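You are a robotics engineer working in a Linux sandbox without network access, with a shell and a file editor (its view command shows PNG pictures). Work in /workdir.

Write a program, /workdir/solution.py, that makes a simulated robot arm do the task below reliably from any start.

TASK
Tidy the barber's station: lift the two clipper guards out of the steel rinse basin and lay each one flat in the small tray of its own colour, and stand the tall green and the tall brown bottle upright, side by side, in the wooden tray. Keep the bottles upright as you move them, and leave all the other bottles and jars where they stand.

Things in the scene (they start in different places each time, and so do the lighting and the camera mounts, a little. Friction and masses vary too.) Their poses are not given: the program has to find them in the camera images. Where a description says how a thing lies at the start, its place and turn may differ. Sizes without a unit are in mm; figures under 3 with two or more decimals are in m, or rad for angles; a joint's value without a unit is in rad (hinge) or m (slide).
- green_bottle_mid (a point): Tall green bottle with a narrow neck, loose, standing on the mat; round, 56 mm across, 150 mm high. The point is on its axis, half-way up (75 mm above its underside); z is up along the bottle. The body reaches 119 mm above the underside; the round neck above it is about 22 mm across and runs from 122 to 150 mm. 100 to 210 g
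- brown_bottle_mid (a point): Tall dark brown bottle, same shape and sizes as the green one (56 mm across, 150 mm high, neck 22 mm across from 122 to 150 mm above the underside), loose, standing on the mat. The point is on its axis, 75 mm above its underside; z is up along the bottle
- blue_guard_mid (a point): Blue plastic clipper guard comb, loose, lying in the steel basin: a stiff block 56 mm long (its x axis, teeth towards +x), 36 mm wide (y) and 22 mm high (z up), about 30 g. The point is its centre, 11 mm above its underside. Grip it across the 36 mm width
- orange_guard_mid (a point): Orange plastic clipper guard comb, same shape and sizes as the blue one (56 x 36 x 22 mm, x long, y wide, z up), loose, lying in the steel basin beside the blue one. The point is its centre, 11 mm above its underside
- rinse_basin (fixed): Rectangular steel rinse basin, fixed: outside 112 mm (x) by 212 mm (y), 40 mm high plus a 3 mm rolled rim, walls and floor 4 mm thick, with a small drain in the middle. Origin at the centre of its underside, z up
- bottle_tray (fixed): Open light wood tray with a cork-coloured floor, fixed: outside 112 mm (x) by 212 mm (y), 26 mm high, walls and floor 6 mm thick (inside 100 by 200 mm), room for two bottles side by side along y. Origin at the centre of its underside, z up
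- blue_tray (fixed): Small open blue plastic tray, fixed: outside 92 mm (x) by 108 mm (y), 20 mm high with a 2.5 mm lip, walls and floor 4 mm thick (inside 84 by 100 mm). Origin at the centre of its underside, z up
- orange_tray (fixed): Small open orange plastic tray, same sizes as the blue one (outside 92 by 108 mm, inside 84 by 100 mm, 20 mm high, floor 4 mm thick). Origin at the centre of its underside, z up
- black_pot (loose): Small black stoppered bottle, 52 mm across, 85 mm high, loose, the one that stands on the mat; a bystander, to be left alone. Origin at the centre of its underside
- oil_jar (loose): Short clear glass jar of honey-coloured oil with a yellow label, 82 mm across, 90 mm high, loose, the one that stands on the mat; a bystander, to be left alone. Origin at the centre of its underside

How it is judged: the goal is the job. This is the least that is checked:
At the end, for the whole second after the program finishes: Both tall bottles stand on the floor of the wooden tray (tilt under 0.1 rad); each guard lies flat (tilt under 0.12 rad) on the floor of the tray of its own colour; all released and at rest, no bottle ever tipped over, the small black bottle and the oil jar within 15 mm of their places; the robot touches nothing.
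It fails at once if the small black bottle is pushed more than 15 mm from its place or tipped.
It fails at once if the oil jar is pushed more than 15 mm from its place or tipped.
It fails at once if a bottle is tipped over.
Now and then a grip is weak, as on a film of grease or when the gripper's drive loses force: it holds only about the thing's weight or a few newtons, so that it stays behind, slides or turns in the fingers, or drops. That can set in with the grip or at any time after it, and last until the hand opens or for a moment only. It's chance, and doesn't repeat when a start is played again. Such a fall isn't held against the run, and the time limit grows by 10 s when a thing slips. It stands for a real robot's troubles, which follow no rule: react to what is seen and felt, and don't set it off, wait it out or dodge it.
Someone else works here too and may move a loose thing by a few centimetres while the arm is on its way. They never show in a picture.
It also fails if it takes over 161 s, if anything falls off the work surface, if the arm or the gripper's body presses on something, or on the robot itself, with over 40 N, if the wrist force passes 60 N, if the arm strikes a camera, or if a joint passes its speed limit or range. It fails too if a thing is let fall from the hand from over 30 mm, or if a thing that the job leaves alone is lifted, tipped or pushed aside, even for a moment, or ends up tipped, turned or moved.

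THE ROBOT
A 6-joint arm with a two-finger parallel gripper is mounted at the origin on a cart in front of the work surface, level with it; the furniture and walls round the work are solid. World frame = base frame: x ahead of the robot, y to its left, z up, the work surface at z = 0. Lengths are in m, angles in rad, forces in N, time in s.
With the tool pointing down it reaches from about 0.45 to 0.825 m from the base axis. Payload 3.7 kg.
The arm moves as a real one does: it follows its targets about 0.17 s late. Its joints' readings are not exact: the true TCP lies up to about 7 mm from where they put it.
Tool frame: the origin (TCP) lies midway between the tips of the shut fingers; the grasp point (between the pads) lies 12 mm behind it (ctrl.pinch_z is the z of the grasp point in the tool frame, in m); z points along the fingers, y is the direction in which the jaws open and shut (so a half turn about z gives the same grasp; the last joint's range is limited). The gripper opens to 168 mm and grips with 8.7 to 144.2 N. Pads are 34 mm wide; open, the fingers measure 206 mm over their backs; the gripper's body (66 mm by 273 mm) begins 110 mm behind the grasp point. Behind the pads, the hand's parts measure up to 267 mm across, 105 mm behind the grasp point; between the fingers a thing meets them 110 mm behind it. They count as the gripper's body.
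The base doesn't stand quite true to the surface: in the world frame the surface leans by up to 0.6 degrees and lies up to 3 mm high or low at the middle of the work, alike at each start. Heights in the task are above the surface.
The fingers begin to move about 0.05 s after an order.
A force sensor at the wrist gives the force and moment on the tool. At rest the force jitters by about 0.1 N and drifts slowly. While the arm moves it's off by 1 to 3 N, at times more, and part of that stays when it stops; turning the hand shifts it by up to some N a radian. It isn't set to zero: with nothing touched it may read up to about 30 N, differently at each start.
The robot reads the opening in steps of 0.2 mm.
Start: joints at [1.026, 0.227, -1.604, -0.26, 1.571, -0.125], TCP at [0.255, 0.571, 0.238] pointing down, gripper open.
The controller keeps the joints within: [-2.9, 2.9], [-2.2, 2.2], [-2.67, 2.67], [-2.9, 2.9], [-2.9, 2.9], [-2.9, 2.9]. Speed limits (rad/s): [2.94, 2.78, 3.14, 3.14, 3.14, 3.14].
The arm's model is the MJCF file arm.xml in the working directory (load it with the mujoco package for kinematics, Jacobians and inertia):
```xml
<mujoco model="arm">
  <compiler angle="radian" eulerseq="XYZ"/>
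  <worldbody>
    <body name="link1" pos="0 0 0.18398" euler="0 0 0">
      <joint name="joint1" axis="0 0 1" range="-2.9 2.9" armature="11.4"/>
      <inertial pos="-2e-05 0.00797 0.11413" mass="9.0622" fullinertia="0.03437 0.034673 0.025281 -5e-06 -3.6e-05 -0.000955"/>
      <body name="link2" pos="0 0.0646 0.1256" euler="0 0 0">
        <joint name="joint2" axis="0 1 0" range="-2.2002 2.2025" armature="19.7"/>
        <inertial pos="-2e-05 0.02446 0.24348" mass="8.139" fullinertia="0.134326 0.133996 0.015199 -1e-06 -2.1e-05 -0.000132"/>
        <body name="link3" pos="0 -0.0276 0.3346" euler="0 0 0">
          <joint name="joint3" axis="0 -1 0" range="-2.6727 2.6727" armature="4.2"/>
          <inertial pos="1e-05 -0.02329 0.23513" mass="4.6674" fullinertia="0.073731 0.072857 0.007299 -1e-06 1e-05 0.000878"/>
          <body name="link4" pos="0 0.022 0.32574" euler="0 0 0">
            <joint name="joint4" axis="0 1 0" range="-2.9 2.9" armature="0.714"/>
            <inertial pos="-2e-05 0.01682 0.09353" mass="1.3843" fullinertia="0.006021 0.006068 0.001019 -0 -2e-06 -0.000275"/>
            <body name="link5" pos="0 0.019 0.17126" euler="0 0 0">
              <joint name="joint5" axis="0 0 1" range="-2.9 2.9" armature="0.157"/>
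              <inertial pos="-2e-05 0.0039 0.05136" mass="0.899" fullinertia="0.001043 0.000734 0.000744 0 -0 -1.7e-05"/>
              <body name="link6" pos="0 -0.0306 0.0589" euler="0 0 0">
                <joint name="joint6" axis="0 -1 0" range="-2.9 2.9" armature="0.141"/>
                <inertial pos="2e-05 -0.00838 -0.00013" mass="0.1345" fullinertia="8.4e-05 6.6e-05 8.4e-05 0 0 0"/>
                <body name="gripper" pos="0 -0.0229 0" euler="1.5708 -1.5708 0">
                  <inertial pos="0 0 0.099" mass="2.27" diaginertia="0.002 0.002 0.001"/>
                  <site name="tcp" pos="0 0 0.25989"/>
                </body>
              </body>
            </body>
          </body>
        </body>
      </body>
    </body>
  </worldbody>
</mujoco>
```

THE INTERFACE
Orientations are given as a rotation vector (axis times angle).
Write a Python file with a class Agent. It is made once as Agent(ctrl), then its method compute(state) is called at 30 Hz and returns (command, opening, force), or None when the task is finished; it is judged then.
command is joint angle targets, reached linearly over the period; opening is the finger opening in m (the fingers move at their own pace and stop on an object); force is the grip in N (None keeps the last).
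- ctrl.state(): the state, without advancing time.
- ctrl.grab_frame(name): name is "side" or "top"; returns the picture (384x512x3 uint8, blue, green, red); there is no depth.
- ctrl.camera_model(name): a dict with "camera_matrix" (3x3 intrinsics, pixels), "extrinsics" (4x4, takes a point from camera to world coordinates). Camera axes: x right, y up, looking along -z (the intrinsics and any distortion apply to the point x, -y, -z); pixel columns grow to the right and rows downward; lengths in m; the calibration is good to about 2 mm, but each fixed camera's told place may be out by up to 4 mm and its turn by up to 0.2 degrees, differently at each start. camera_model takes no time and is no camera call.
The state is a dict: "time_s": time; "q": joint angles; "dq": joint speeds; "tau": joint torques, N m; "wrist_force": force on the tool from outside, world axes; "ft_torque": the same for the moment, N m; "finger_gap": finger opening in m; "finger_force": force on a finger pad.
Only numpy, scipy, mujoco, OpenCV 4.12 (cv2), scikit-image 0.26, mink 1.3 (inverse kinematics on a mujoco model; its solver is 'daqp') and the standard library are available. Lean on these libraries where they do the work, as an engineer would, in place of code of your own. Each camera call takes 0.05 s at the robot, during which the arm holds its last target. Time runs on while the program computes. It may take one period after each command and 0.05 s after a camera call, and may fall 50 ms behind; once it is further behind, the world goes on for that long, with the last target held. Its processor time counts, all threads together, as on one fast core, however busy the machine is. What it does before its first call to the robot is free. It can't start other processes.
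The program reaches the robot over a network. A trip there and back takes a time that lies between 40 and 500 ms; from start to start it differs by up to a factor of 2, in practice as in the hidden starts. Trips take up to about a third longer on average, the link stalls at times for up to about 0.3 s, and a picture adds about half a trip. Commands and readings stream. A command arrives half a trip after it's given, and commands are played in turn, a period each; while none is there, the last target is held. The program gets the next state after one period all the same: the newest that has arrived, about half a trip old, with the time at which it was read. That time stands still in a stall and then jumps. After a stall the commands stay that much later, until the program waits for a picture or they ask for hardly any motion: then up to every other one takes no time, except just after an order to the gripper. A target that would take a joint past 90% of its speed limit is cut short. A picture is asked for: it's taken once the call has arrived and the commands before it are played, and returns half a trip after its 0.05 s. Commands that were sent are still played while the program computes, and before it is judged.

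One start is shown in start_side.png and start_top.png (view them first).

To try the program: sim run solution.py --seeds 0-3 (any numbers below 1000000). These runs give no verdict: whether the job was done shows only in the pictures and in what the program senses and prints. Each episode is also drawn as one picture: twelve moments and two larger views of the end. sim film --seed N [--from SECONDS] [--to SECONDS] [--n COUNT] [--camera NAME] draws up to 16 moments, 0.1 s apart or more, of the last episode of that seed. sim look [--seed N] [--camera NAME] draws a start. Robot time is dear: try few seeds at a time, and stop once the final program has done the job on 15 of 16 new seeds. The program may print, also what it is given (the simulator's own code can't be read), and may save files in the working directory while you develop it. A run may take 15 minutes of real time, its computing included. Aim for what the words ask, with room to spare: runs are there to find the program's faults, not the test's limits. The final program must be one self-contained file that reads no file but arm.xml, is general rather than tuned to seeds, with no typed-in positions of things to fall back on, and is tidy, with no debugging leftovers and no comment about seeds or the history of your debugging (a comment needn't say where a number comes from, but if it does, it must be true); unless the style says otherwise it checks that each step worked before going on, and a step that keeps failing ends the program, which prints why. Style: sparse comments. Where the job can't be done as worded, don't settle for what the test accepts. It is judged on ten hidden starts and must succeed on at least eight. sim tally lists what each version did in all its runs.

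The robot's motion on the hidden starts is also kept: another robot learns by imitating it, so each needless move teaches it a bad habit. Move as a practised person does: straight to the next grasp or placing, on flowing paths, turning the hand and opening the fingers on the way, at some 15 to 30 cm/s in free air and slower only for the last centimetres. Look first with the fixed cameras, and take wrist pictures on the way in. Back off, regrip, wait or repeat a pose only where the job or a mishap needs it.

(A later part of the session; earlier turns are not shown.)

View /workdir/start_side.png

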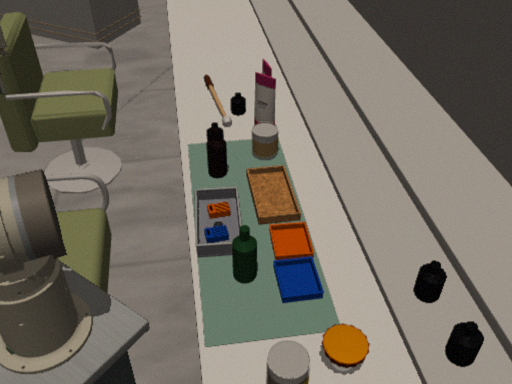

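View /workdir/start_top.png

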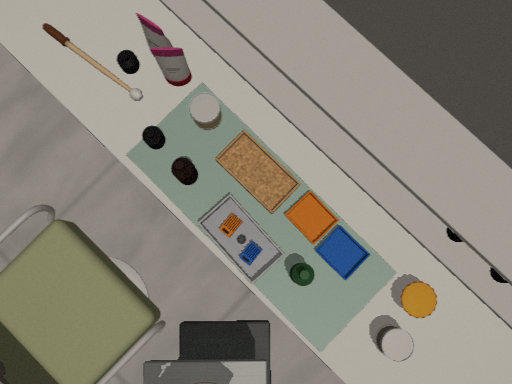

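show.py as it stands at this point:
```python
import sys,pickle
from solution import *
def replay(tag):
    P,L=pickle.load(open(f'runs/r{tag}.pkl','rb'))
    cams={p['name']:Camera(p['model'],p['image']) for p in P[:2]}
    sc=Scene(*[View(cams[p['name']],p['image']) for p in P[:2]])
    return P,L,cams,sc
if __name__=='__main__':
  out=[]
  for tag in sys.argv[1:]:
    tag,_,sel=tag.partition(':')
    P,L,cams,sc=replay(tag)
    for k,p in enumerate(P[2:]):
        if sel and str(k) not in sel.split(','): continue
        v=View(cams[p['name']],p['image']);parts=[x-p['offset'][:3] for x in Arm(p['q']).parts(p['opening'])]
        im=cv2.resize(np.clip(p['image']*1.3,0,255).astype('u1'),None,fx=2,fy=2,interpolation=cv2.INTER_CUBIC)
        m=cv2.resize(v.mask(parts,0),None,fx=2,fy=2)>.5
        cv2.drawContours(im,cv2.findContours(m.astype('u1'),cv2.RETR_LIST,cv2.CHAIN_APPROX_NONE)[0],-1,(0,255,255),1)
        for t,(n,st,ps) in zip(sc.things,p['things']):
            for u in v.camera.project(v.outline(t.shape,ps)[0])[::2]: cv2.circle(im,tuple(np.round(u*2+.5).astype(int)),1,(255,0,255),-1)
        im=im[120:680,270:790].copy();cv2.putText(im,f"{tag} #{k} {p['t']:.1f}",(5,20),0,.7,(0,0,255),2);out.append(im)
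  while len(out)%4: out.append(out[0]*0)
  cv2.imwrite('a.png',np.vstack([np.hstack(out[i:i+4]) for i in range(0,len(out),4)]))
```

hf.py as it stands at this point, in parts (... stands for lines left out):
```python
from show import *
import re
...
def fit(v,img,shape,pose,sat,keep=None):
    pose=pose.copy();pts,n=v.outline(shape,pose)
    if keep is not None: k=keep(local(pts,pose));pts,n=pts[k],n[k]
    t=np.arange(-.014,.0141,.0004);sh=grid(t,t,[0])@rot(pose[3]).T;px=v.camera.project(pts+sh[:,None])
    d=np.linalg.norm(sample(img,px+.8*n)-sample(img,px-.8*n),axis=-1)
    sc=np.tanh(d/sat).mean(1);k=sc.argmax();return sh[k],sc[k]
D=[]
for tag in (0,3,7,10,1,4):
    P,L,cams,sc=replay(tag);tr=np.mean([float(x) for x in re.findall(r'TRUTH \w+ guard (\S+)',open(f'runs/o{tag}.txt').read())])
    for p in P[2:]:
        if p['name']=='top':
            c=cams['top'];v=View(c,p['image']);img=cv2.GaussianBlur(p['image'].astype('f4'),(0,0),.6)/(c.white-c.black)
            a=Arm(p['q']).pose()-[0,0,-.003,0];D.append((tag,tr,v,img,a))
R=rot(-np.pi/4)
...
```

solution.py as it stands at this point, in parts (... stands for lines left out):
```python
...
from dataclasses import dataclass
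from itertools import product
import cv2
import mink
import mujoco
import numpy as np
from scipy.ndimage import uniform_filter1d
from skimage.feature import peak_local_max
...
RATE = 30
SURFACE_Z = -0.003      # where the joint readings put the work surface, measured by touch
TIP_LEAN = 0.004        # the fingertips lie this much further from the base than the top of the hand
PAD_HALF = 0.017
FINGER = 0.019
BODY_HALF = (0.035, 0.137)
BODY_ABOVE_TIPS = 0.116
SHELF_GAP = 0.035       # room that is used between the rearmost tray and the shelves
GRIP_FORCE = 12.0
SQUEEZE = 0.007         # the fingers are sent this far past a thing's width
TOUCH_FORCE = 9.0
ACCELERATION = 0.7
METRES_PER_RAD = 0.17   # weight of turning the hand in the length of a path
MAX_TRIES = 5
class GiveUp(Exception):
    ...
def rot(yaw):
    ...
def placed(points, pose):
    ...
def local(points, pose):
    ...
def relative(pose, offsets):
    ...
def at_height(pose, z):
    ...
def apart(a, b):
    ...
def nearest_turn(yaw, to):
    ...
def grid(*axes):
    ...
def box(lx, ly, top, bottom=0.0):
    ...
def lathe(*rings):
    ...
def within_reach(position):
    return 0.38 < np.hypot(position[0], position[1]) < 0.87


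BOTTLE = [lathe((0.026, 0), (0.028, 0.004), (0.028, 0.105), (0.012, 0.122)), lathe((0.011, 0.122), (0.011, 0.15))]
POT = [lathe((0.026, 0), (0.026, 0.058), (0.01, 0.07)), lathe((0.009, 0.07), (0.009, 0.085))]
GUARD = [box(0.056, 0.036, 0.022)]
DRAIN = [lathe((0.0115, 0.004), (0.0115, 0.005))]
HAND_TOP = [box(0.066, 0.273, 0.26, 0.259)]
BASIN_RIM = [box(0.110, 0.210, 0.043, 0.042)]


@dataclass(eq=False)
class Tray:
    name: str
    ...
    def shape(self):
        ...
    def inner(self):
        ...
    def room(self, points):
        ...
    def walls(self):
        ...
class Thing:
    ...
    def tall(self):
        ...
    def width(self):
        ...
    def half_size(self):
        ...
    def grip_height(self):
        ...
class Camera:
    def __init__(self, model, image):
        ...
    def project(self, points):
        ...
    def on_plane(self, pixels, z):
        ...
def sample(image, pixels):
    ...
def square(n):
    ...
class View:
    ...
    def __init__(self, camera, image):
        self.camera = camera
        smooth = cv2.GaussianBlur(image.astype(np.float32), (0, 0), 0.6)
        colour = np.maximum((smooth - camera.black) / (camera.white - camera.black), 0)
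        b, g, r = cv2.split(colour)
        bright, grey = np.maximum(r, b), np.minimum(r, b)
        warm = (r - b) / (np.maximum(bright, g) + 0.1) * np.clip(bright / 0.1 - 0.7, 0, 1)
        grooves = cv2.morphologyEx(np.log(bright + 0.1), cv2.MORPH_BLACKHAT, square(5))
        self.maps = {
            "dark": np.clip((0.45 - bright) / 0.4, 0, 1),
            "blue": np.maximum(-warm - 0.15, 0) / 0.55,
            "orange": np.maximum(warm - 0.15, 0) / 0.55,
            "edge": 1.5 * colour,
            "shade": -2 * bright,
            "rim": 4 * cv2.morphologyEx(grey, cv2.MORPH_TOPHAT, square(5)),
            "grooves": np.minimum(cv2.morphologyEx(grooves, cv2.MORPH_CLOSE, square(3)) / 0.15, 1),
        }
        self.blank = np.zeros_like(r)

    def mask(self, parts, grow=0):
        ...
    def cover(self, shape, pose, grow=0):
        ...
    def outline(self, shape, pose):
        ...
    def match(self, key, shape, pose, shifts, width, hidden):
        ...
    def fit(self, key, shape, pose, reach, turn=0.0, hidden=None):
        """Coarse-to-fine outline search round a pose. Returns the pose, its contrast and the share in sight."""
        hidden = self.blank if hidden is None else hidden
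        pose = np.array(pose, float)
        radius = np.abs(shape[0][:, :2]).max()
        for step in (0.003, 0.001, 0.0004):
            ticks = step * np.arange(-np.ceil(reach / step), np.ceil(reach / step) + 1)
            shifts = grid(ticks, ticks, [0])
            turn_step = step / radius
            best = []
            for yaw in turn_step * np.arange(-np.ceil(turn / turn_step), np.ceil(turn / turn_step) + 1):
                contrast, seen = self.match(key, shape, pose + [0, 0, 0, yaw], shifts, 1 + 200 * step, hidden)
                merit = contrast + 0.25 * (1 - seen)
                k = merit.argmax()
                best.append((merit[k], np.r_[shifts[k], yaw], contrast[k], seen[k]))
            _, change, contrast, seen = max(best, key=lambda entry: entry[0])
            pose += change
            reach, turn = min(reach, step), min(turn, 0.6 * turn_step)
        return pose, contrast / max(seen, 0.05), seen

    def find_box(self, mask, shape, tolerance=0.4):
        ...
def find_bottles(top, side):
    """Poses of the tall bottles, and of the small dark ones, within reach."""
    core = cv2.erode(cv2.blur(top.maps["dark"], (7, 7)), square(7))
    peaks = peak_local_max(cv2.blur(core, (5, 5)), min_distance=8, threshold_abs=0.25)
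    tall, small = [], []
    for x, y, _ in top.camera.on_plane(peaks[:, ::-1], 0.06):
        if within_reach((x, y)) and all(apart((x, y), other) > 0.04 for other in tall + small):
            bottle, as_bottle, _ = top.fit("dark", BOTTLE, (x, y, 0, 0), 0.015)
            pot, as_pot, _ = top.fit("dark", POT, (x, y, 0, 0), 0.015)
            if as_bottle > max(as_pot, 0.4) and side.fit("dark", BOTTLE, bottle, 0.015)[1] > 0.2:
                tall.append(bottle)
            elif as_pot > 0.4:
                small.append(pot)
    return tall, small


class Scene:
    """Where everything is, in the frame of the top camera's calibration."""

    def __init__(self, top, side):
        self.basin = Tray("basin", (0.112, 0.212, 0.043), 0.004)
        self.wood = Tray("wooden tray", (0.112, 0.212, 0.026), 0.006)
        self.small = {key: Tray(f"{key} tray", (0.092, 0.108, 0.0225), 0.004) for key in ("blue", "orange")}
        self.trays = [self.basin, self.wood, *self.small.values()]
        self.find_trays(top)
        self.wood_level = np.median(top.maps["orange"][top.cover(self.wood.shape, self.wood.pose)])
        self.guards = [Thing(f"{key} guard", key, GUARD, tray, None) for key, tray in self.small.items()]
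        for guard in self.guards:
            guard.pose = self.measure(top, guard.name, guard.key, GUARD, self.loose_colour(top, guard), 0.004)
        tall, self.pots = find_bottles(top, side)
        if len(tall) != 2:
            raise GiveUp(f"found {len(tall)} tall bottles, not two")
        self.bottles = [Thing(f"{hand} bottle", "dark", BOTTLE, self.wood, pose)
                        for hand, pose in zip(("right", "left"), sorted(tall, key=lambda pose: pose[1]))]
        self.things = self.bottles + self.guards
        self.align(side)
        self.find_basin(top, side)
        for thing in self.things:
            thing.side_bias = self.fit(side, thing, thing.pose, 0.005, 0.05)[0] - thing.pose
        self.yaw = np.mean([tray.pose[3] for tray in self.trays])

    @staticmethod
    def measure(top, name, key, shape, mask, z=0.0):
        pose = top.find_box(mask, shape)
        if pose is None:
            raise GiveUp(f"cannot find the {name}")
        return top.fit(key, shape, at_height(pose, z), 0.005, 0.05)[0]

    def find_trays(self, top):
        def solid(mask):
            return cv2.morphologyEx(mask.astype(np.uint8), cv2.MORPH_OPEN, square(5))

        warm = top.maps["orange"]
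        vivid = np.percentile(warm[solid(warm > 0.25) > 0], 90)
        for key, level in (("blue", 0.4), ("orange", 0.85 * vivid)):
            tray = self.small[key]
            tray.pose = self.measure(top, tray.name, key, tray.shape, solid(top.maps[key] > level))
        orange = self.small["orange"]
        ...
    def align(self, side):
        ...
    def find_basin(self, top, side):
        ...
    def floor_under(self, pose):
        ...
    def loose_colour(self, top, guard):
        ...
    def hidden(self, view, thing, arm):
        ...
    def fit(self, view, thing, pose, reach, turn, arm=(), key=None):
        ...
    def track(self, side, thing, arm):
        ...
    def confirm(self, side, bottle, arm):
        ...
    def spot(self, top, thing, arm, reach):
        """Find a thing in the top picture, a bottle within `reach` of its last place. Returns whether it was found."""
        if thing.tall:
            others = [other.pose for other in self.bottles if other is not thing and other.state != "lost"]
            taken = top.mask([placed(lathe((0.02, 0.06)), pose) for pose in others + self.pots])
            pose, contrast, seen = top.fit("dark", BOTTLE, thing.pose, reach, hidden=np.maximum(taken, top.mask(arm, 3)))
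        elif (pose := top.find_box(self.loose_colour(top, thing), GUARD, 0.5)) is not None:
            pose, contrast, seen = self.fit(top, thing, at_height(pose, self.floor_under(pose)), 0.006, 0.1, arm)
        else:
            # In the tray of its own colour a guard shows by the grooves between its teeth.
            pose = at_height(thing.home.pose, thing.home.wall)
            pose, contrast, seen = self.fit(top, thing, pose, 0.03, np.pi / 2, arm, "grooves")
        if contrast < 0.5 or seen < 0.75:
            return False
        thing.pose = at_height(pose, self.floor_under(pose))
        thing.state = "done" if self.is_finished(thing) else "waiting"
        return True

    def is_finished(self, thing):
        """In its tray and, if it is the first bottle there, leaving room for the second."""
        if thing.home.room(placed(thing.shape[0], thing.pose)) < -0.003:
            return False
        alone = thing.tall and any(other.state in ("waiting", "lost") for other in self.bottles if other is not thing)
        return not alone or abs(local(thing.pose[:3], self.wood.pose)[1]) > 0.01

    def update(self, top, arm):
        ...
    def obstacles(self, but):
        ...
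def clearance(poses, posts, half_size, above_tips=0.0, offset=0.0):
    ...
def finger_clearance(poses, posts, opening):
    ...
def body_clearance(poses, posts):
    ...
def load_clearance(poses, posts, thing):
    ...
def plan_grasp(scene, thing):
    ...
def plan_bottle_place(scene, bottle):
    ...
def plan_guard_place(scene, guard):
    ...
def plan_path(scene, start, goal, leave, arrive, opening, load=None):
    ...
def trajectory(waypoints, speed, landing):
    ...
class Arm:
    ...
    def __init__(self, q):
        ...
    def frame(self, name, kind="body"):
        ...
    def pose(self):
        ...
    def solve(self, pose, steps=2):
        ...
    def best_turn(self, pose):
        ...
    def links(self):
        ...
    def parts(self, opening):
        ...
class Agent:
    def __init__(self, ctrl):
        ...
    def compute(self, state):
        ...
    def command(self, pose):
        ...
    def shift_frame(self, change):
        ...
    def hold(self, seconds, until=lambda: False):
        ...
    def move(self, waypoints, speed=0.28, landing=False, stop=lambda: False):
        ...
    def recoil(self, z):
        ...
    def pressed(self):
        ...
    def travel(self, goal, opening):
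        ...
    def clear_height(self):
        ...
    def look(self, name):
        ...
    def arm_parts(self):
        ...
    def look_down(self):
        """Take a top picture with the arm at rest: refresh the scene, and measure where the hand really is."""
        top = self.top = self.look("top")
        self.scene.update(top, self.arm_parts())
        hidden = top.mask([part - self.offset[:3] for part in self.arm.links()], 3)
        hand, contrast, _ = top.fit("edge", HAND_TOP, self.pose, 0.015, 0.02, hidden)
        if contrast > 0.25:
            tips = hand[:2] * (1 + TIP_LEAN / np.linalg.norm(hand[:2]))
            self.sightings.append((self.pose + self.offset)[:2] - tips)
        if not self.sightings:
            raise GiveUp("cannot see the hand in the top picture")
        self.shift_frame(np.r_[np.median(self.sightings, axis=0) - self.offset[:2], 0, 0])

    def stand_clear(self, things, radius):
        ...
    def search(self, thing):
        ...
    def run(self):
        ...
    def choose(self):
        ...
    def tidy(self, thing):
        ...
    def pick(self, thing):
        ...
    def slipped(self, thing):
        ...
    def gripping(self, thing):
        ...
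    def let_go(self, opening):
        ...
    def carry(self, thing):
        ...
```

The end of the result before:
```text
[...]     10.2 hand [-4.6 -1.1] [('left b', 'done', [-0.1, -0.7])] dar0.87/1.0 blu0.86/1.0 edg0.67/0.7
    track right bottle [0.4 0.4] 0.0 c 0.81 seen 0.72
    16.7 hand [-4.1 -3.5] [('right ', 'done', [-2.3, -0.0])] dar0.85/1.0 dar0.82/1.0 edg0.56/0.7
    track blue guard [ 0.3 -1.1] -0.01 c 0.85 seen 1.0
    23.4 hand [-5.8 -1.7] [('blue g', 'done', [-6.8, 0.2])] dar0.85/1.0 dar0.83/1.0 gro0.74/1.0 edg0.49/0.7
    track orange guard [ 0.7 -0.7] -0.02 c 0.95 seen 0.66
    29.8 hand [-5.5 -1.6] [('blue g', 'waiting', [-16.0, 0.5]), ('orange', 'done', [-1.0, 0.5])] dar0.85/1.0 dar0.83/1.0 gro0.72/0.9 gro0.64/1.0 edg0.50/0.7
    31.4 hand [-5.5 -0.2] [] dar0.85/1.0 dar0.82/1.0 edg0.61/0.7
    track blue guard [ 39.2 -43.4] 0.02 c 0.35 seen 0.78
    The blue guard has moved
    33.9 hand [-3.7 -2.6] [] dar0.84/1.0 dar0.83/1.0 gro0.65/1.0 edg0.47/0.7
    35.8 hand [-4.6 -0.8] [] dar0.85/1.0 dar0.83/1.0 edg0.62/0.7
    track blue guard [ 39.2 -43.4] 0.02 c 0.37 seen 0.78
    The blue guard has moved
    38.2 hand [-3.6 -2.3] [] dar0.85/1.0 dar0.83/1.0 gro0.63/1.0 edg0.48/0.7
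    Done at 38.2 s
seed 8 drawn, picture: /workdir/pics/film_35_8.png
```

```bash
cd /workdir; cat > gv.py <<'E'
from show import *
out=[]
for tag,ks in ((2,(9,11,12)),(11,(12,14)),(8,(9,11,14)),(9,(9,11)),(5,(9,11))):
    P,L,cams,sc=replay(tag)
    tops=[p for p in P if p['name']=='top']
    for p in tops[-len(ks):] if tag!=8 else (tops[4],tops[5],tops[7]):
        v=View(cams['top'],p['image']);u=v.camera.project((sc.small['blue'].pose+sc.small['orange'].pose)[:3]/2).astype(int)
        c=lambda x:cv2.resize(x[u[1]-45:u[1]+45,u[0]-45:u[0]+45],None,fx=4,fy=4,interpolation=cv2.INTER_CUBIC)
        out.append(np.vstack([c(np.clip(p['image']*1.3,0,255).astype('u1')),c(cv2.cvtColor((v.maps['grooves']*255).astype('u1'),cv2.COLOR_GRAY2BGR))]))
cv2.imwrite('a.png',np.vstack([np.hstack(out[i:i+6]) for i in (0,6)]))
E
python gv.py
```

View /workdir/a.png

```bash
cd /workdir; cat > lg.py <<'E'
import pickle,sys,numpy as np
from solution import Arm
np.set_printoptions(precision=1,suppress=True,linewidth=200)
P,L=pickle.load(open(f'runs/r{sys.argv[1]}.pkl','rb'));a,b=map(float,sys.argv[2:4]);st=int(sys.argv[4]) if len(sys.argv)>4 else 1
for s,p,o,off in L[::st]:
    if a<=s['time_s']<=b: print(round(s['time_s'],2),'cmd',p[:3]*1e3,'act',(Arm(s['q']).pose()-off)[:3]*1e3,'open',round(o*1e3),'gap',round(s['finger_gap']*1e3,1),'ff',round(s['finger_force'],1),'F',s['wrist_force']-L[0][0]['wrist_force'])
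E
python lg.py 11 4.9 7.3; echo; python lg.py 2 16 21 3
```

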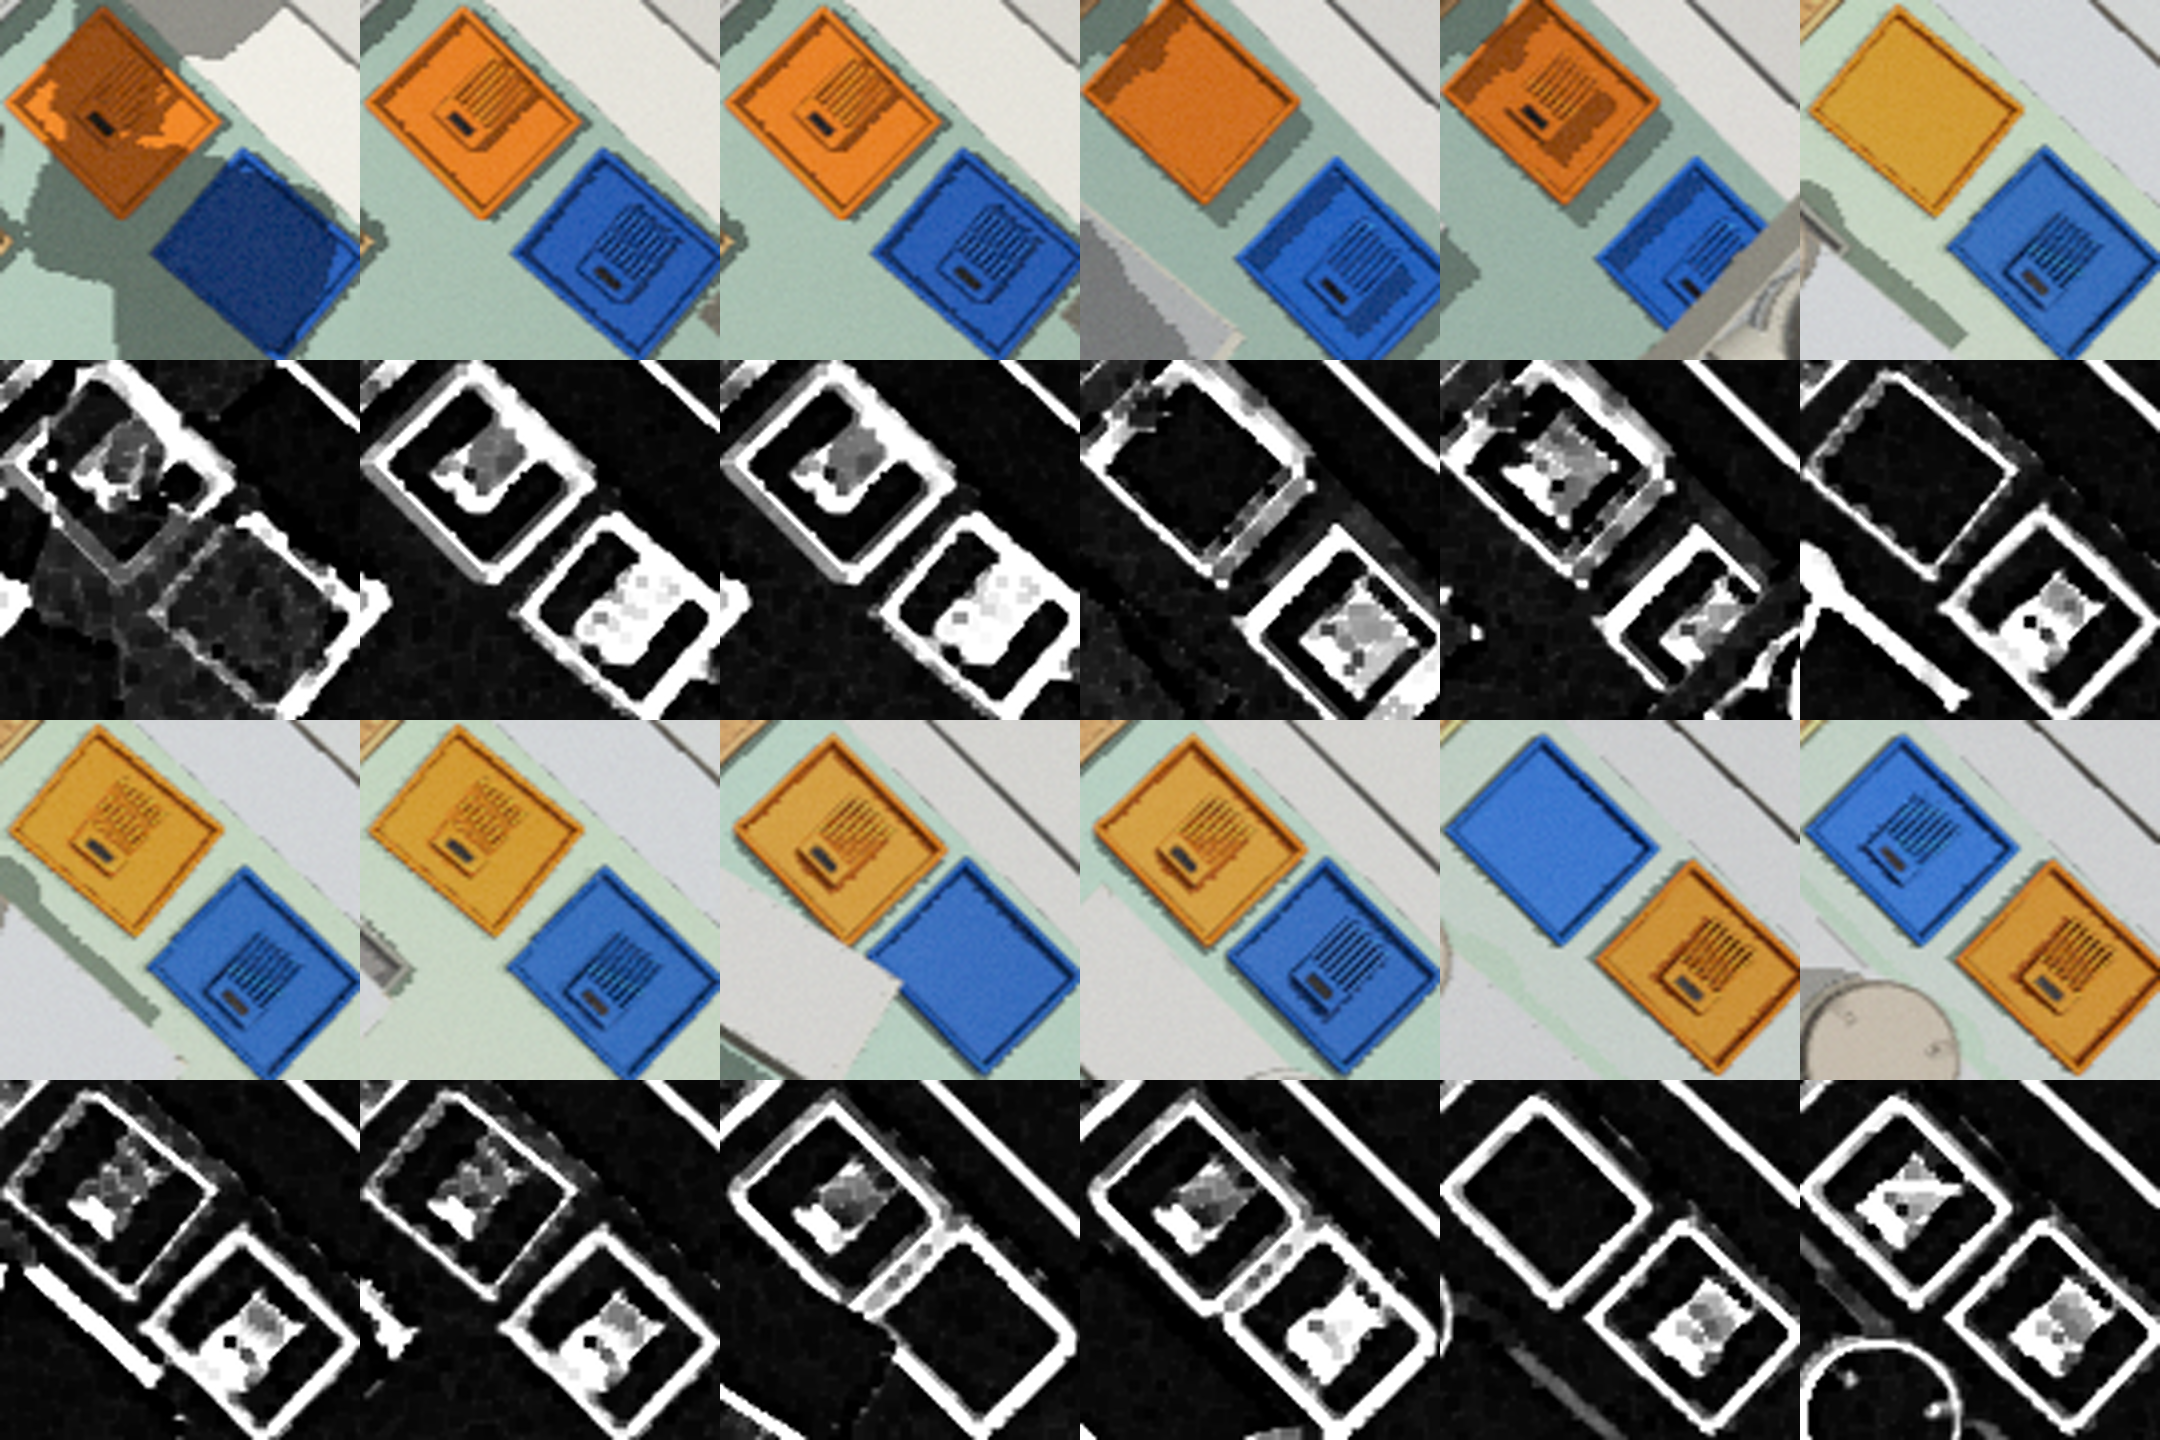

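```text
4.92 cmd [639.5 -17.5 155.5] act [636.3 -13.1 179.9] open 70 gap 70.1 ff 0.0 F [-0.1  0.5  0.5]
4.96 cmd [639.5 -17.5 151.9] act [636.4 -13.4 179.6] open 70 gap 70.1 ff 0.0 F [-0.1  0.2  0.2]
4.99 cmd [639.5 -17.5 148.7] act [636.8 -13.9 179.1] open 70 gap 70.1 ff 0.0 F [-0.3 -0.   0.8]
5.03 cmd [639.5 -17.5 145.7] act [637.8 -14.7 178.1] open 70 gap 70.1 ff 0.0 F [-0.5 -0.1  0.6]
5.07 cmd [639.5 -17.5 143.1] act [638.9 -15.5 176.9] open 70 gap 70.1 ff 0.0 F [-1.   0.2  2.7]
5.1 cmd [639.5 -17.5 140.7] act [639.9 -16.2 174.8] open 70 gap 70.1 ff 0.0 F [-0.4 -0.2  2.8]
5.11 cmd [639.5 -17.5 138.6] act [640.  -16.4 174.1] open 70 gap 70.1 ff 0.0 F [-0.4  0.1  2.9]
5.14 cmd [639.5 -17.5 136.6] act [640.3 -16.9 170.9] open 70 gap 70.1 ff 0.0 F [-0.   0.4  2. ]
5.19 cmd [639.5 -17.5 134.8] act [640.1 -17.4 165. ] open 70 gap 70.1 ff 0.0 F [0.3 0.6 0.7]
5.22 cmd [639.5 -17.5 133.2] act [639.8 -17.5 160.8] open 70 gap 70.1 ff 0.0 F [ 0.2  0.8 -0.5]
5.26 cmd [639.5 -17.5 131.8] act [639.5 -17.6 156.7] open 70 gap 70.1 ff 0.0 F [-0.1 -0.9  0.6]
5.28 cmd [639.5 -17.5 130.6] act [639.2 -17.6 153.7] open 70 gap 70.1 ff 0.0 F [ 0.1 -0.3 -0.3]
5.32 cmd [639.5 -17.5 129.7] act [639.  -17.5 150.1] open 70 gap 70.1 ff 0.0 F [-0.9  0.5 -0.8]
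5.36 cmd [639.5 -17.5 129. ] act [638.9 -17.5 146.1] open 70 gap 70.1 ff 0.0 F [-0.1  0.2 -0.8]
5.4 cmd [639.5 -17.5 128.4] act [638.9 -17.5 142.7] open 70 gap 70.1 ff 0.0 F [0.2 0.2 0. ]
5.43 cmd [639.5 -17.5 128.1] act [638.9 -17.5 140.4] open 70 gap 70.1 ff 0.0 F [-0.2  0.2  0. ]
5.46 cmd [639.5 -17.5 128. ] act [639.  -17.6 138.9] open 70 gap 70.1 ff 0.0 F [-0.1 -0.2 -0.9]
5.49 cmd [639.5 -17.5 128. ] act [639.1 -17.6 137.1] open 70 gap 70.1 ff 0.0 F [ 0.2  0.1 -0.6]
5.52 cmd [639.5 -17.5 128. ] act [639.2 -17.6 136. ] open 70 gap 70.1 ff 0.0 F [ 0.3  0.6 -0.1]
5.55 cmd [639.5 -17.5 128. ] act [639.3 -17.6 134.6] open 70 gap 70.1 ff 0.0 F [0.1 0.6 0.1]
5.58 cmd [639.5 -17.5 128. ] act [639.4 -17.6 133.6] open 15 gap 70.1 ff 0.0 F [-0.  -0.3  0.4]
5.62 cmd [639.5 -17.5 128. ] act [639.5 -17.6 131.9] open 15 gap 70.1 ff 0.0 F [-0.3  0.1  0.1]
5.66 cmd [639.5 -17.5 128. ] act [639.5 -17.6 130.9] open 15 gap 70.1 ff 0.0 F [ 0.1  0.3 -0.5]
5.69 cmd [639.5 -17.5 128. ] act [639.5 -17.6 130. ] open 15 gap 70.1 ff 0.0 F [ 0.  -0.5 -0.7]
5.72 cmd [639.5 -17.5 128. ] act [639.5 -17.6 129.4] open 15 gap 70.1 ff 0.0 F [-0.1 -0.5 -0.1]
5.76 cmd [639.5 -17.5 128. ] act [639.5 -17.6 128.9] open 15 gap 70.1 ff 0.0 F [ 0.2 -0.6 -0.3]
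5.79 cmd [639.5 -17.5 128. ] act [639.5 -17.6 128.6] open 15 gap 70.1 ff 0.0 F [-0.1 -0.4 -0.2]
5.83 cmd [639.5 -17.5 128. ] act [639.5 -17.6 128.5] open 15 gap 68.1 ff 0.0 F [ 0.  -0.3 -0.1]
5.83 cmd [639.5 -17.5 128. ] act [639.5 -17.6 128.5] open 15 gap 68.1 ff 0.0 F [ 0.  -0.3 -0.1]
5.86 cmd [639.5 -17.5 128. ] act [639.6 -17.6 128.4] open 15 gap 64.7 ff 0.0 F [ 0.3 -0.4  0.2]
5.93 cmd [639.5 -17.5 128. ] act [639.7 -17.7 128.5] open 15 gap 54.4 ff 0.0 F [ 0.2 -0.3  0.5]
5.95 cmd [639.5 -17.5 128. ] act [639.8 -17.7 128.5] open 15 gap 51.9 ff 0.0 F [ 0.3 -0.3  0.3]
5.98 cmd [639.5 -17.5 128. ] act [639.8 -17.7 128.5] open 15 gap 46.7 ff 0.0 F [-0.  -0.1  0.3]
6.03 cmd [639.5 -17.5 128. ] act [639.8 -17.7 128.5] open 15 gap 39.0 ff 0.0 F [ 0.1 -0.4  0.3]
6.06 cmd [639.5 -17.5 128. ] act [639.7 -17.7 128.5] open 15 gap 35.1 ff 0.0 F [ 0.2 -0.1  0.4]
6.09 cmd [639.5 -17.5 128. ] act [639.7 -17.7 128.5] open 15 gap 29.9 ff 0.0 F [ 0.1 -0.5  0.6]
6.12 cmd [639.5 -17.5 128. ] act [639.7 -17.7 128.4] open 15 gap 26.1 ff 0.4 F [ 0.2 -0.5  0.4]
6.15 cmd [639.5 -17.5 128.3] act [639.7 -17.7 128.4] open 15 gap 22.0 ff 11.8 F [ 0.1 -0.1  0.6]
6.17 cmd [639.5 -17.5 128.9] act [639.7 -17.7 128.4] open 15 gap 22.0 ff 12.0 F [ 0.2 -0.   1.4]
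6.2 cmd [639.5 -17.5 130.1] act [639.7 -17.7 128.4] open 15 gap 22.0 ff 12.0 F [-0.1 -0.2  2.1]
6.27 cmd [639.5 -17.5 131.9] act [639.8 -17.7 128.4] open 15 gap 22.0 ff 12.0 F [-0.   0.2  2.5]
6.3 cmd [639.5 -17.5 134.5] act [639.8 -17.7 128.4] open 15 gap 22.0 ff 12.0 F [0.2 0.1 2.6]
6.33 cmd [639.5 -17.5 138. ] act [639.8 -17.7 128.3] open 15 gap 22.0 ff 12.0 F [0.4 0.  1.4]
6.37 cmd [639.5 -17.5 142.3] act [639.7 -17.7 128.3] open 15 gap 22.0 ff 8.5 F [-0.1  0.   1. ]
6.4 cmd [639.5 -17.5 147.3] act [639.7 -17.7 128.2] open 15 gap 22.0 ff 7.8 F [-0.1  0.   0.4]
6.42 cmd [639.6 -17.6 152.6] act [639.7 -17.7 128.2] open 15 gap 22.0 ff 7.7 F [-0.   0.1  0.3]
6.45 cmd [639.8 -18.  157.7] act [639.7 -17.7 128.2] open 15 gap 22.0 ff 7.6 F [-0.1 -0.1  1.5]
6.49 cmd [640.4 -19.1 162.2] act [639.2 -17.6 128. ] open 15 gap 22.0 ff 7.6 F [-0.4  0.1  0.3]
6.53 cmd [641.5 -20.9 166. ] act [638.6 -17.5 127.9] open 15 gap 22.0 ff 7.6 F [-0.3  0.4 -1. ]
6.54 cmd [643.  -23.5 169.3] act [638.3 -17.4 128.1] open 15 gap 22.0 ff 7.6 F [-0.1  0.5 -2. ]
6.56 cmd [645.  -27.  172.2] act [638.  -17.4 128.4] open 15 gap 22.0 ff 7.6 F [-0.2  0.3 -2.1]
6.63 cmd [647.5 -31.4 174.5] act [637.6 -17.3 132.8] open 15 gap 22.0 ff 7.6 F [-0.6  1.  -2.5]
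6.66 cmd [650.6 -36.7 176.2] act [637.8 -17.4 135.3] open 15 gap 22.0 ff 7.6 F [-0.6  0.6 -2.7]
6.69 cmd [654.1 -42.8 177.3] act [638.1 -17.4 139.1] open 15 gap 22.0 ff 7.6 F [ 0.   0.2 -2.5]
6.72 cmd [658.  -49.5 177.8] act [638.5 -17.5 143.6] open 15 gap 21.8 ff 7.6 F [ 0.7  0.9 -1.8]
6.76 cmd [662.  -56.6 178. ] act [639.  -17.6 148.5] open 15 gap 21.2 ff 7.1 F [-0.   1.6 -1.2]
6.79 cmd [662.  -56.6 186. ] act [639.7 -17.9 153.7] open 50 gap 18.1 ff 0.0 F [-0.1  0.4 -1. ]
6.83 cmd [662.  -56.6 194. ] act [640.8 -18.6 158.8] open 50 gap 16.6 ff 0.0 F [0.  2.6 0.3]
6.86 cmd [662.  -56.6 202. ] act [642.1 -19.9 163.6] open 50 gap 15.8 ff 0.0 F [-0.8  2.2  1. ]
6.88 cmd [662.  -56.6 202. ] act [642.9 -20.8 165.9] open 50 gap 15.6 ff 0.0 F [-0.8  2.6  1.5]
6.91 cmd [661.8 -56.4 202. ] act [644.7 -23.2 169.9] open 50 gap 15.2 ff 0.0 F [0.3 0.8 2.4]
6.96 cmd [661.4 -56.  201.9] act [648.1 -28.3 175.1] open 50 gap 15.1 ff 0.0 F [0.5 1.8 1.4]
6.99 cmd [660.6 -55.2 201.9] act [651.  -32.8 177.8] open 50 gap 15.1 ff 0.0 F [-0.1  1.6  1.6]
7.03 cmd [659.3 -53.9 201.8] act [654.1 -38.1 179.9] open 50 gap 15.6 ff 0.0 F [0.  0.8 2. ]
7.05 cmd [657.5 -52.  201.6] act [656.1 -42.1 180.9] open 50 gap 17.6 ff 0.0 F [ 1.1 -0.6  0.9]
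7.08 cmd [655.  -49.5 201.4] act [657.9 -46.9 182.2] open 50 gap 21.4 ff 0.0 F [ 1.5 -1.8 -1. ]
7.12 cmd [652.1 -46.5 201.1] act [658.9 -51.4 184.9] open 50 gap 27.0 ff 0.0 F [-0.1 -1.6 -2.9]
7.16 cmd [648.5 -42.9 200.8] act [659.7 -53.8 188.5] open 50 gap 31.8 ff 0.0 F [-0.8 -1.6 -0.7]
7.19 cmd [644.4 -38.8 200.5] act [660.8 -55.4 192.6] open 50 gap 37.1 ff 0.0 F [-0.5 -1.8  0.7]
7.22 cmd [639.8 -34.1 200.1] act [661.7 -56.1 196.4] open 50 gap 42.1 ff 0.0 F [ 0.7 -1.2  1.6]
7.25 cmd [634.6 -28.8 199.6] act [662.1 -56.3 198.6] open 50 gap 45.4 ff 0.0 F [ 1.6 -0.3  2.6]
7.28 cmd [628.9 -23.  199.2] act [662.1 -56.2 200.3] open 50 gap 47.3 ff 0.0 F [ 1.1 -0.3  2.5]

16.03 cmd [ 630.7 -194.6  110.2] act [ 630.9 -195.1  115.3] open 50 gap 50.0 ff 0.0 F [-0.4 -0.2  0.4]
16.13 cmd [ 630.7 -194.2   99.8] act [ 630.7 -194.9  114.6] open 50 gap 50.0 ff 0.0 F [-0.5  0.  -0.1]
16.24 cmd [ 630.8 -193.9   85.1] act [ 631.1 -195.   114.2] open 50 gap 50.0 ff 0.0 F [-0.1 -0.3  0.2]
16.34 cmd [ 630.8 -193.6   70.1] act [ 632.3 -195.4  112. ] open 50 gap 50.0 ff 0.0 F [ 0.3 -0.6  2.4]
16.43 cmd [ 630.8 -193.6   55.1] act [ 632.4 -195.1  104.5] open 50 gap 50.0 ff 0.0 F [-0.1 -0.1  1.7]
16.53 cmd [ 630.8 -193.6   41.6] act [ 631.7 -194.4   90.4] open 50 gap 50.0 ff 0.0 F [-0.5 -0.8  0.5]
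16.62 cmd [ 630.8 -193.6   31.3] act [ 631.1 -193.9   76.1] open 50 gap 50.0 ff 0.0 F [-0.5  0.5 -0.5]
16.73 cmd [ 630.8 -193.6   23.7] act [ 630.9 -193.6   60.8] open 50 gap 50.0 ff 0.0 F [-1.3 -1.1 -0.5]
16.79 cmd [ 630.8 -193.6   18.1] act [ 630.7 -193.5   51. ] open 50 gap 50.0 ff 0.0 F [-0.5 -0.7 -0.6]
16.79 cmd [ 630.8 -193.6   14.1] act [ 630.7 -193.5   51. ] open 50 gap 50.0 ff 0.0 F [-0.5 -0.7 -0.6]
17.02 cmd [ 630.8 -193.6   12.3] act [ 629.9 -193.2   26. ] open 50 gap 50.0 ff 0.0 F [ 0.6 -0.1 -1.5]
17.13 cmd [ 630.8 -193.6   12. ] act [ 630.5 -193.4   22.9] open 50 gap 50.0 ff 0.0 F [-0.6 -0.  -0.4]
17.19 cmd [ 630.8 -193.6   12. ] act [ 631.5 -193.9   22.1] open 29 gap 50.0 ff 0.0 F [-0.4 -0.5  0.9]
17.33 cmd [ 630.8 -193.6   12. ] act [ 631.3 -193.8   16.4] open 29 gap 50.0 ff 0.0 F [-0.3  0.5  0.1]
17.43 cmd [ 630.8 -193.6   12. ] act [ 630.6 -193.5   12.8] open 29 gap 50.0 ff 0.0 F [-0.3 -0.2 -1.2]
17.54 cmd [ 630.8 -193.6   12. ] act [ 630.6 -193.5   11.9] open 29 gap 41.5 ff 0.0 F [ 0.1 -0.1 -0.5]
17.63 cmd [ 630.8 -193.6   12.9] act [ 630.8 -193.6   12.1] open 29 gap 35.9 ff 12.0 F [-0.1 -0.4 -0.4]
17.73 cmd [ 630.8 -193.6   18.5] act [ 630.9 -193.6   12.1] open 29 gap 35.9 ff 12.0 F [-0.1 -0.3 -0.3]
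17.83 cmd [ 630.8 -193.6   31.3] act [ 630.9 -193.6   12.1] open 29 gap 35.9 ff 12.0 F [-0.  -0.2 -0.4]
17.92 cmd [ 630.8 -193.7   49.2] act [ 630.9 -193.6   12.2] open 29 gap 35.9 ff 12.0 F [-0.1 -0.6 -0.6]
18.03 cmd [ 628.3 -196.2   62.9] act [ 629.8 -193.1   14. ] open 29 gap 35.9 ff 12.0 F [-0.3 -1.  -1.1]
18.11 cmd [ 620.3 -204.6   71.4] act [ 628.8 -192.7   19.1] open 29 gap 35.9 ff 12.0 F [-0.3  0.6 -2.6]
18.24 cmd [ 606.2 -219.3   74.7] act [ 629.7 -193.1   39.4] open 29 gap 35.9 ff 12.0 F [ 1.4  0.3 -0.4]
18.33 cmd [ 589.4 -236.8   74.8] act [ 630.2 -194.2   55.6] open 29 gap 35.9 ff 12.0 F [1.7 0.6 0.8]
18.44 cmd [ 572.5 -254.5   74.7] act [ 626.3 -200.1   69.5] open 29 gap 35.9 ff 12.0 F [1.9 2.3 2.4]
18.52 cmd [ 555.6 -272.2   74.6] act [ 617.5 -209.2   74.7] open 29 gap 35.9 ff 12.0 F [ 1.7  2.8 -1.4]
18.62 cmd [ 540.  -288.4   72.7] act [ 602.  -224.5   76.2] open 29 gap 35.9 ff 12.0 F [0.2 0.1 0.2]
18.73 cmd [ 529.8 -299.    65.8] act [ 583.7 -243.5   76.3] open 29 gap 35.9 ff 12.0 F [ 1.2  0.9 -0.4]
18.81 cmd [ 525.7 -303.4   54.1] act [ 570.9 -256.9   76.2] open 29 gap 35.9 ff 12.0 F [0.7 0.1 0.3]
18.93 cmd [ 525.3 -303.8   40.9] act [ 551.9 -277.3   75.7] open 29 gap 35.9 ff 6.8 F [-0.8 -0.5 -0.6]
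18.97 cmd [ 525.3 -303.8   30.8] act [ 546. -284.   75.] open 29 gap 35.9 ff 2.3 F [-0.8 -0.3 -0.1]
18.97 cmd [ 525.3 -303.8   23.4] act [ 546. -284.   75.] open 29 gap 35.9 ff 2.3 F [-0.8 -0.3 -0.1]
19.23 cmd [ 525.3 -303.8   17.8] act [ 527.3 -303.9   53.9] open 29 gap 35.9 ff 12.0 F [-0.4 -1.5 -0.5]
19.32 cmd [ 525.3 -303.8   14. ] act [ 525.6 -303.1   45.7] open 29 gap 35.9 ff 12.0 F [-0.5  0.2 -0.9]
19.43 cmd [ 525.3 -303.8   12.2] act [ 526.7 -304.    38. ] open 29 gap 35.9 ff 12.0 F [-0.1  0.2 -0.1]
19.54 cmd [ 525.3 -303.8   12. ] act [ 525.9 -303.4   27.7] open 29 gap 35.9 ff 12.0 F [-0.1  0.3 -1. ]
19.63 cmd [ 525.3 -303.8   12. ] act [ 525.2 -302.9   20.5] open 29 gap 35.9 ff 12.0 F [ 0.  -0.7 -1.1]
19.73 cmd [ 525.3 -303.8   12. ] act [ 525.8 -303.3   16.4] open 42 gap 35.9 ff 12.0 F [-1.6  0.9  6.6]
19.84 cmd [ 525.3 -303.8   12. ] act [ 526.6 -304.    14.5] open 42 gap 35.9 ff 12.0 F [-5.8  3.6 22.2]
19.93 cmd [ 525.3 -303.8   12.3] act [ 526.4 -303.9   13.5] open 42 gap 39.0 ff 0.0 F [ 0.2 -0.6  1. ]
20.03 cmd [ 525.3 -303.8   15.9] act [ 525.7 -303.4   12.2] open 42 gap 41.7 ff 0.0 F [-0.3 -0.1  0.1]
20.12 cmd [ 525.3 -303.8   26.3] act [ 525.5 -303.4   12. ] open 42 gap 41.9 ff 0.0 F [-0.2 -0.3 -0.4]
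20.23 cmd [ 526.  -303.1   41.2] act [ 525.4 -303.6   12. ] open 42 gap 42.1 ff 0.0 F [-0.2  0.1 -0.5]
20.32 cmd [ 531.7 -297.3   53.8] act [ 524.8 -303.3   12.5] open 46 gap 42.1 ff 0.0 F [-0.  -0.3 -0.7]
20.43 cmd [ 544.7 -284.2   64.1] act [ 523.5 -302.4   17.4] open 46 gap 42.1 ff 0.0 F [-0.7 -0.3 -1.9]
20.52 cmd [ 563.  -265.8   71.2] act [ 523.7 -302.5   28.6] open 46 gap 42.1 ff 0.0 F [-1.6 -0.2 -2.1]
20.62 cmd [ 582.3 -246.5   77. ] act [ 527.6 -301.9   45.6] open 46 gap 45.5 ff 0.0 F [-2.2 -1.  -0. ]
20.73 cmd [ 601.6 -227.1   82.7] act [ 536.5 -294.6   58.8] open 46 gap 45.9 ff 0.0 F [-1.2 -1.1  0.6]
20.83 cmd [ 620.9 -207.7   88.5] act [ 552.7 -278.9   69. ] open 46 gap 45.9 ff 0.0 F [-2.1 -0.9  0.8]
20.93 cmd [ 640.2 -188.3   94.2] act [ 571.2 -260.1   75.8] open 46 gap 45.9 ff 0.0 F [ 0.4 -1.   0.8]
```

```bash
cd /workdir; python - <<'E'
s=open('solution.py').read()
def rep(a,b):
    global s
    assert s.count(a)==1,(s.count(a),a)
    s=s.replace(a,b)
rep('''HAND_TOP = [''','''SLOT = [box(0.007, 0.02, 0.022, 0.021)]      # the dark slot in a guard's top, SLOT_OFFSET from its middle
SLOT_OFFSET = 0.018
WRIST_CAP = [lathe((0.0315, 0.376), (0.0315, 0.377))]
HAND_TOP = [''')
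rep('''            "edge": 1.5''','''            "dull": -1.8 * np.abs(warm),
            "edge": 1.5''')
a=s.index("            # In the tray of its own colour");b=s.index("        if contrast < 0.5 or seen < 0.75")
s=s[:a]+"            pose, contrast, seen = self.fit_slot(top, thing.home, arm)\n"+s[b:]
rep('''    def is_finished(''','''    @staticmethod
    def fit_slot(top, tray, arm):
        """In the tray of its own colour a guard shows by its slot, and by the grooves to one side of that."""
        slot, contrast, seen = top.fit("dull", SLOT, at_height(tray.pose, tray.wall), 0.045, np.pi / 2, top.mask(arm, 3))
        sides = relative(slot, grid((-SLOT_OFFSET, SLOT_OFFSET), [0], [0], [0]))

        def grooved(pose):
            return np.median(top.maps["grooves"][top.cover([box(0.03, 0.03, 0.022, 0.021)], pose)])

        return max(sides, key=grooved), contrast, seen

    def is_finished(''')
rep('''        hand, contrast, _ = top.fit("edge", HAND_TOP, self.pose, 0.015, 0.02, hidden)
        if contrast > 0.25:
            tips = hand[:2] * (1 + TIP_LEAN / np.linalg.norm(hand[:2]))
''','''        cap, contrast, _ = top.fit("edge", WRIST_CAP, self.pose, 0.018)
        if contrast > 0.45:
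            middle = (cap + top.fit("edge", HAND_TOP, cap, 0.001, 0.01, hidden)[0])[:2] / 2
            tips = middle * (1 + TIP_LEAN / np.linalg.norm(middle))
''')
rep('''        for step in (0.003, 0.001, 0.0004):
''','''        for step in (0.003, 0.001, 0.0004)[int(reach < 0.003):]:
''')
rep("cap, 0.001, 0.01","cap, 0.002, 0.015")
open('solution.py','w').write(s)
E
cat > t3.py <<'E'
from show import *
import glob,re,time
np.set_printoptions(precision=1,suppress=True,linewidth=220)
R=rot(-np.pi/4)[:2,:2]
for f in sorted(glob.glob('runs/r*.pkl')):
    tag=f[6:-4];P,L,cams,sc=replay(tag);row=[];sl=[]
    for p in P[2:]:
        if p['name']!='top':continue
        top=View(cams['top'],p['image']);A=Arm(p['q']);a=A.pose()-[0,0,-.003,0];off=np.array([0,0,-.003])
        cap,c,_=top.fit('edge',WRIST_CAP,a-np.r_[p['offset'][:2],0,0],.018);b=top.fit('edge',HAND_TOP,cap,.002,.015,top.mask([x-p['offset'][:3] for x in A.links()],3))[0]
        m=(cap+b)[:2]/2;m=m*(1+.004/np.linalg.norm(m));row.append(f"{(m-a[:2])@R*1e3}{c:.2f}")
        arm=[x-p['offset'][:3] for x in A.parts(p['opening'])]
        for g,(n,st,ps) in zip(sc.guards,p['things'][2:]):
            if top.mask(arm,3)[top.cover(GUARD,g.home.pose,1)].mean()<.05:
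                q,c,se=sc.fit_slot(top,g.home,arm);sl.append(f"{n[0]}{st[0]}:{c:.2f}"+(f"{local(q[:3],g.home.pose)[:2]*1e3}{nearest_turn(q[3]-g.home.pose[3],0):.2f}" if c>.45 else ''))
    print(tag,re.findall(r'TRUTH \w+ guard (\S+)',open(f'runs/o{tag}.txt').read()),*row);print('     ',*sl)
    ff=np.array([(s['time_s'],s['finger_force'],s['finger_gap'],o) for s,_,o,_ in L]);w=ff[(ff[:,1]>.5)&(ff[:,1]<10)&(ff[:,3]<.03)];print('      weak',w[:,0].round(1).tolist())
E
python t3.py
```

```text
0 ['5.7', '6.4'] [2.5 8.1]0.81 [5.3 4.8]0.72 [5.1 5.7]0.77 [4.3 7. ]0.76 [3.6 8.1]0.77
      bw:0.46[-2.9 50.8]1.22 ow:0.57[ 14.  -79.3]-1.50 bw:0.46[-2.9 50.8]1.22 bw:0.46[ 3.8 50.6]-1.44 bw:0.43 ow:0.58[ 14.  -79.3]-1.50
      weak [16.8]
1 ['6.3', '5.9'] [-4.2  6.2]0.76 [-0.2  4.3]0.75 [-2.2  5.8]0.78 [-2.9  5.5]0.78 [-2.2  5.3]0.79
      bw:0.39 ow:0.43 ow:0.46[-3.4 77.3]-1.36 ow:0.46[-3.4 77.3]-1.36 bw:0.39 ow:0.46[-3.4 77.3]-1.36
      weak []
10 ['6.4', '6.2'] [0.7 6.5]0.76 [3.1 4. ]0.88 [3.3 3.2]0.84 [2.7 4.9]0.80 [1.6 5.1]0.81
      bw:0.80[ 0.1 43.8]-1.38 ow:0.80[ -8.7 -42.3]-1.38 bw:0.80[ 0.1 43.8]-1.38 ow:0.80[ -2.  -77.7]-1.38 bw:0.80[-6.7 79.1]-1.38 bw:0.80[ 3.8 44. ]-1.38 bw:0.81[-7.5 43.8]-1.38 ow:0.81[ -2.  -77.7]-1.38
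      weak [16.3, 16.3, 16.3, 16.4, 16.4, 16.5, 16.5, 16.5, 16.6, 16.6, 16.6, 16.7, 16.7, 16.7, 16.8, 16.8, 16.8, 16.8, 16.9, 16.9, 17.0, 17.0, 17.0]
11 [] [-4.   0.9]0.73 [-0.7  0.5]0.74 [-3.9  0.5]0.73 [2.7 0.4]0.61 [-0.3  1. ]0.68 [ 1.8 -1.8]0.62 [ 1.7 -1.1]0.75
      bw:0.43 ow:0.49[ 8.1 76. ]-1.42 bw:0.43 ow:0.48[13.5 40.4]-1.42 bw:0.43 ow:0.48[ 8.1 76. ]-1.42 bw:0.42 ow:0.48[ 7.4 75.9]-1.38 bp:0.59[-0.7 -4.1]-0.04 ow:0.49[ 8.1 76. ]-1.42 op:0.66[-0.4 -1.8]-0.04
      weak [6.4, 6.4, 6.4, 6.4, 6.5, 6.5, 6.5, 6.6, 6.6, 6.7, 6.7, 6.7, 6.8, 18.2]
2 [] [1.7 8.4]0.82 [4.9 7.3]0.74 [5.4 6.5]0.70 [4.7 6.8]0.76 [5.6 4.1]0.76 [6. 3.]0.76
      bw:0.41 ow:0.44 ow:0.44 bw:0.40 bw:0.41 bp:0.72[-0.9 -2.4]-0.04 op:0.72[5.3 0.1]0.00 bw:0.70[-0.8 -1.8]0.00 ol:0.73[5.3 0.1]0.00
      weak [18.9, 19.0, 19.0, 19.0, 19.0, 19.0, 19.0]
3 ['1.8', '3.0'] [1.4 3.9]0.84 [6.5 0.9]0.85 [3.6 4.5]0.81 [5.6 4.3]0.81 [4.  1.4]0.84
      bw:0.38 ow:0.46[  2.  -74.9]1.32 bw:0.39 ow:0.46[  1.7 -74.8]1.30 ow:0.46[  2.  -74.9]1.32 ow:0.46[  2.  -74.9]1.32 bw:0.39 ow:0.46[  2.  -74.9]1.32
      weak []
4 ['1.2', '1.4'] [-2.5  3.2]0.82 [-0.3  1.3]0.82 [-1.6  3. ]0.79 [-0.7  2.4]0.80 [0.3 1.1]0.84
      bw:0.82[-2.1 77.4]-1.30 ow:0.84[ -0.8 -40.6]1.34 bw:0.83[ 0.3 77.8]1.34 ow:0.83[ -0.8 -40.6]1.34 bw:0.82[-0.  78.1]1.34 bw:0.83[ 0.3 77.8]1.34 bw:0.82[-7.9 42.7]1.34 ow:0.84[  1.3 -41.4]-1.28
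      weak []
5 [] [0.  4.4]0.81 [3.3 2.5]0.82 [4.4 3.6]0.70 [4.6 2.2]0.68 [3.7 1.8]0.78
      bw:0.39 ow:0.42 bw:0.39 ow:0.42 bw:0.39 op:0.84[-1.8 -1.5]0.00 bp:0.77[-37.9   2.5]-0.16 od:0.85[-1.8 -1.5]0.00
      weak []
6 [] [0.8 5.8]0.82 [5.7 2.2]0.78 [4.3 5.1]0.75
      bw:0.38 ow:0.45[-10.8 -75.4]1.40 bw:0.46[  1.  -40.8]1.54 bw:0.39 ow:0.45
      weak [5.9]
7 ['6.4', '6.3'] [-0.9  5.6]0.83 [4.2 2. ]0.85 [3.6 5.2]0.84 [1.8 4.1]0.83 [0.8 4.5]0.86
      bw:0.41 ow:0.46[ -5.  -75.7]1.36 bw:0.82[-34.   22.9]0.20 bw:0.41 bw:0.41 ow:0.45[ -4.3 -75.9]1.40
      weak []
8 [] [0.1 4.9]0.83 [3.3 1.1]0.82 [3.1 4. ]0.79 [4.  1.9]0.71 [2.8 2.1]0.72 [5.  0.7]0.83 [2.6 2.7]0.76 [4.3 0.9]0.82 [2.5 2.5]0.76
      bw:0.44 ow:0.40 bw:0.44 ow:0.40 bp:0.79[-43.3  -1.3]-0.04 ow:0.40 bd:0.83[-43.1  -1. ]-0.06 op:0.78[-37.3  -0.3]0.00 bl:0.82[-43.3  -1.3]-0.04 od:0.78[-37.8   0.5]-0.04 bl:0.80[-43.3  -1.3]-0.04 od:0.79[-37.8   1.5]-0.10
      weak [25.8]
9 [] [ 2.6 10.4]0.75 [6.  7.6]0.75 [ 5.9 10.6]0.75 [6.9 8.3]0.72 [7.5 6.7]0.72
      bw:0.72[ 0.7 43.1]-1.42 ow:0.72[  1.  -78.1]-1.52 bw:0.73[ 4.3 43.2]-1.42 ow:0.71[ -5.  -77.6]-1.42 bw:0.73[ 4.3 43.2]-1.42 op:0.80[-37.3  -1.1]-0.06 bp:0.79[-37.1  -1.6]-0.04 od:0.80[-37.3  -1.1]-0.06
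      weak [13.0]
```

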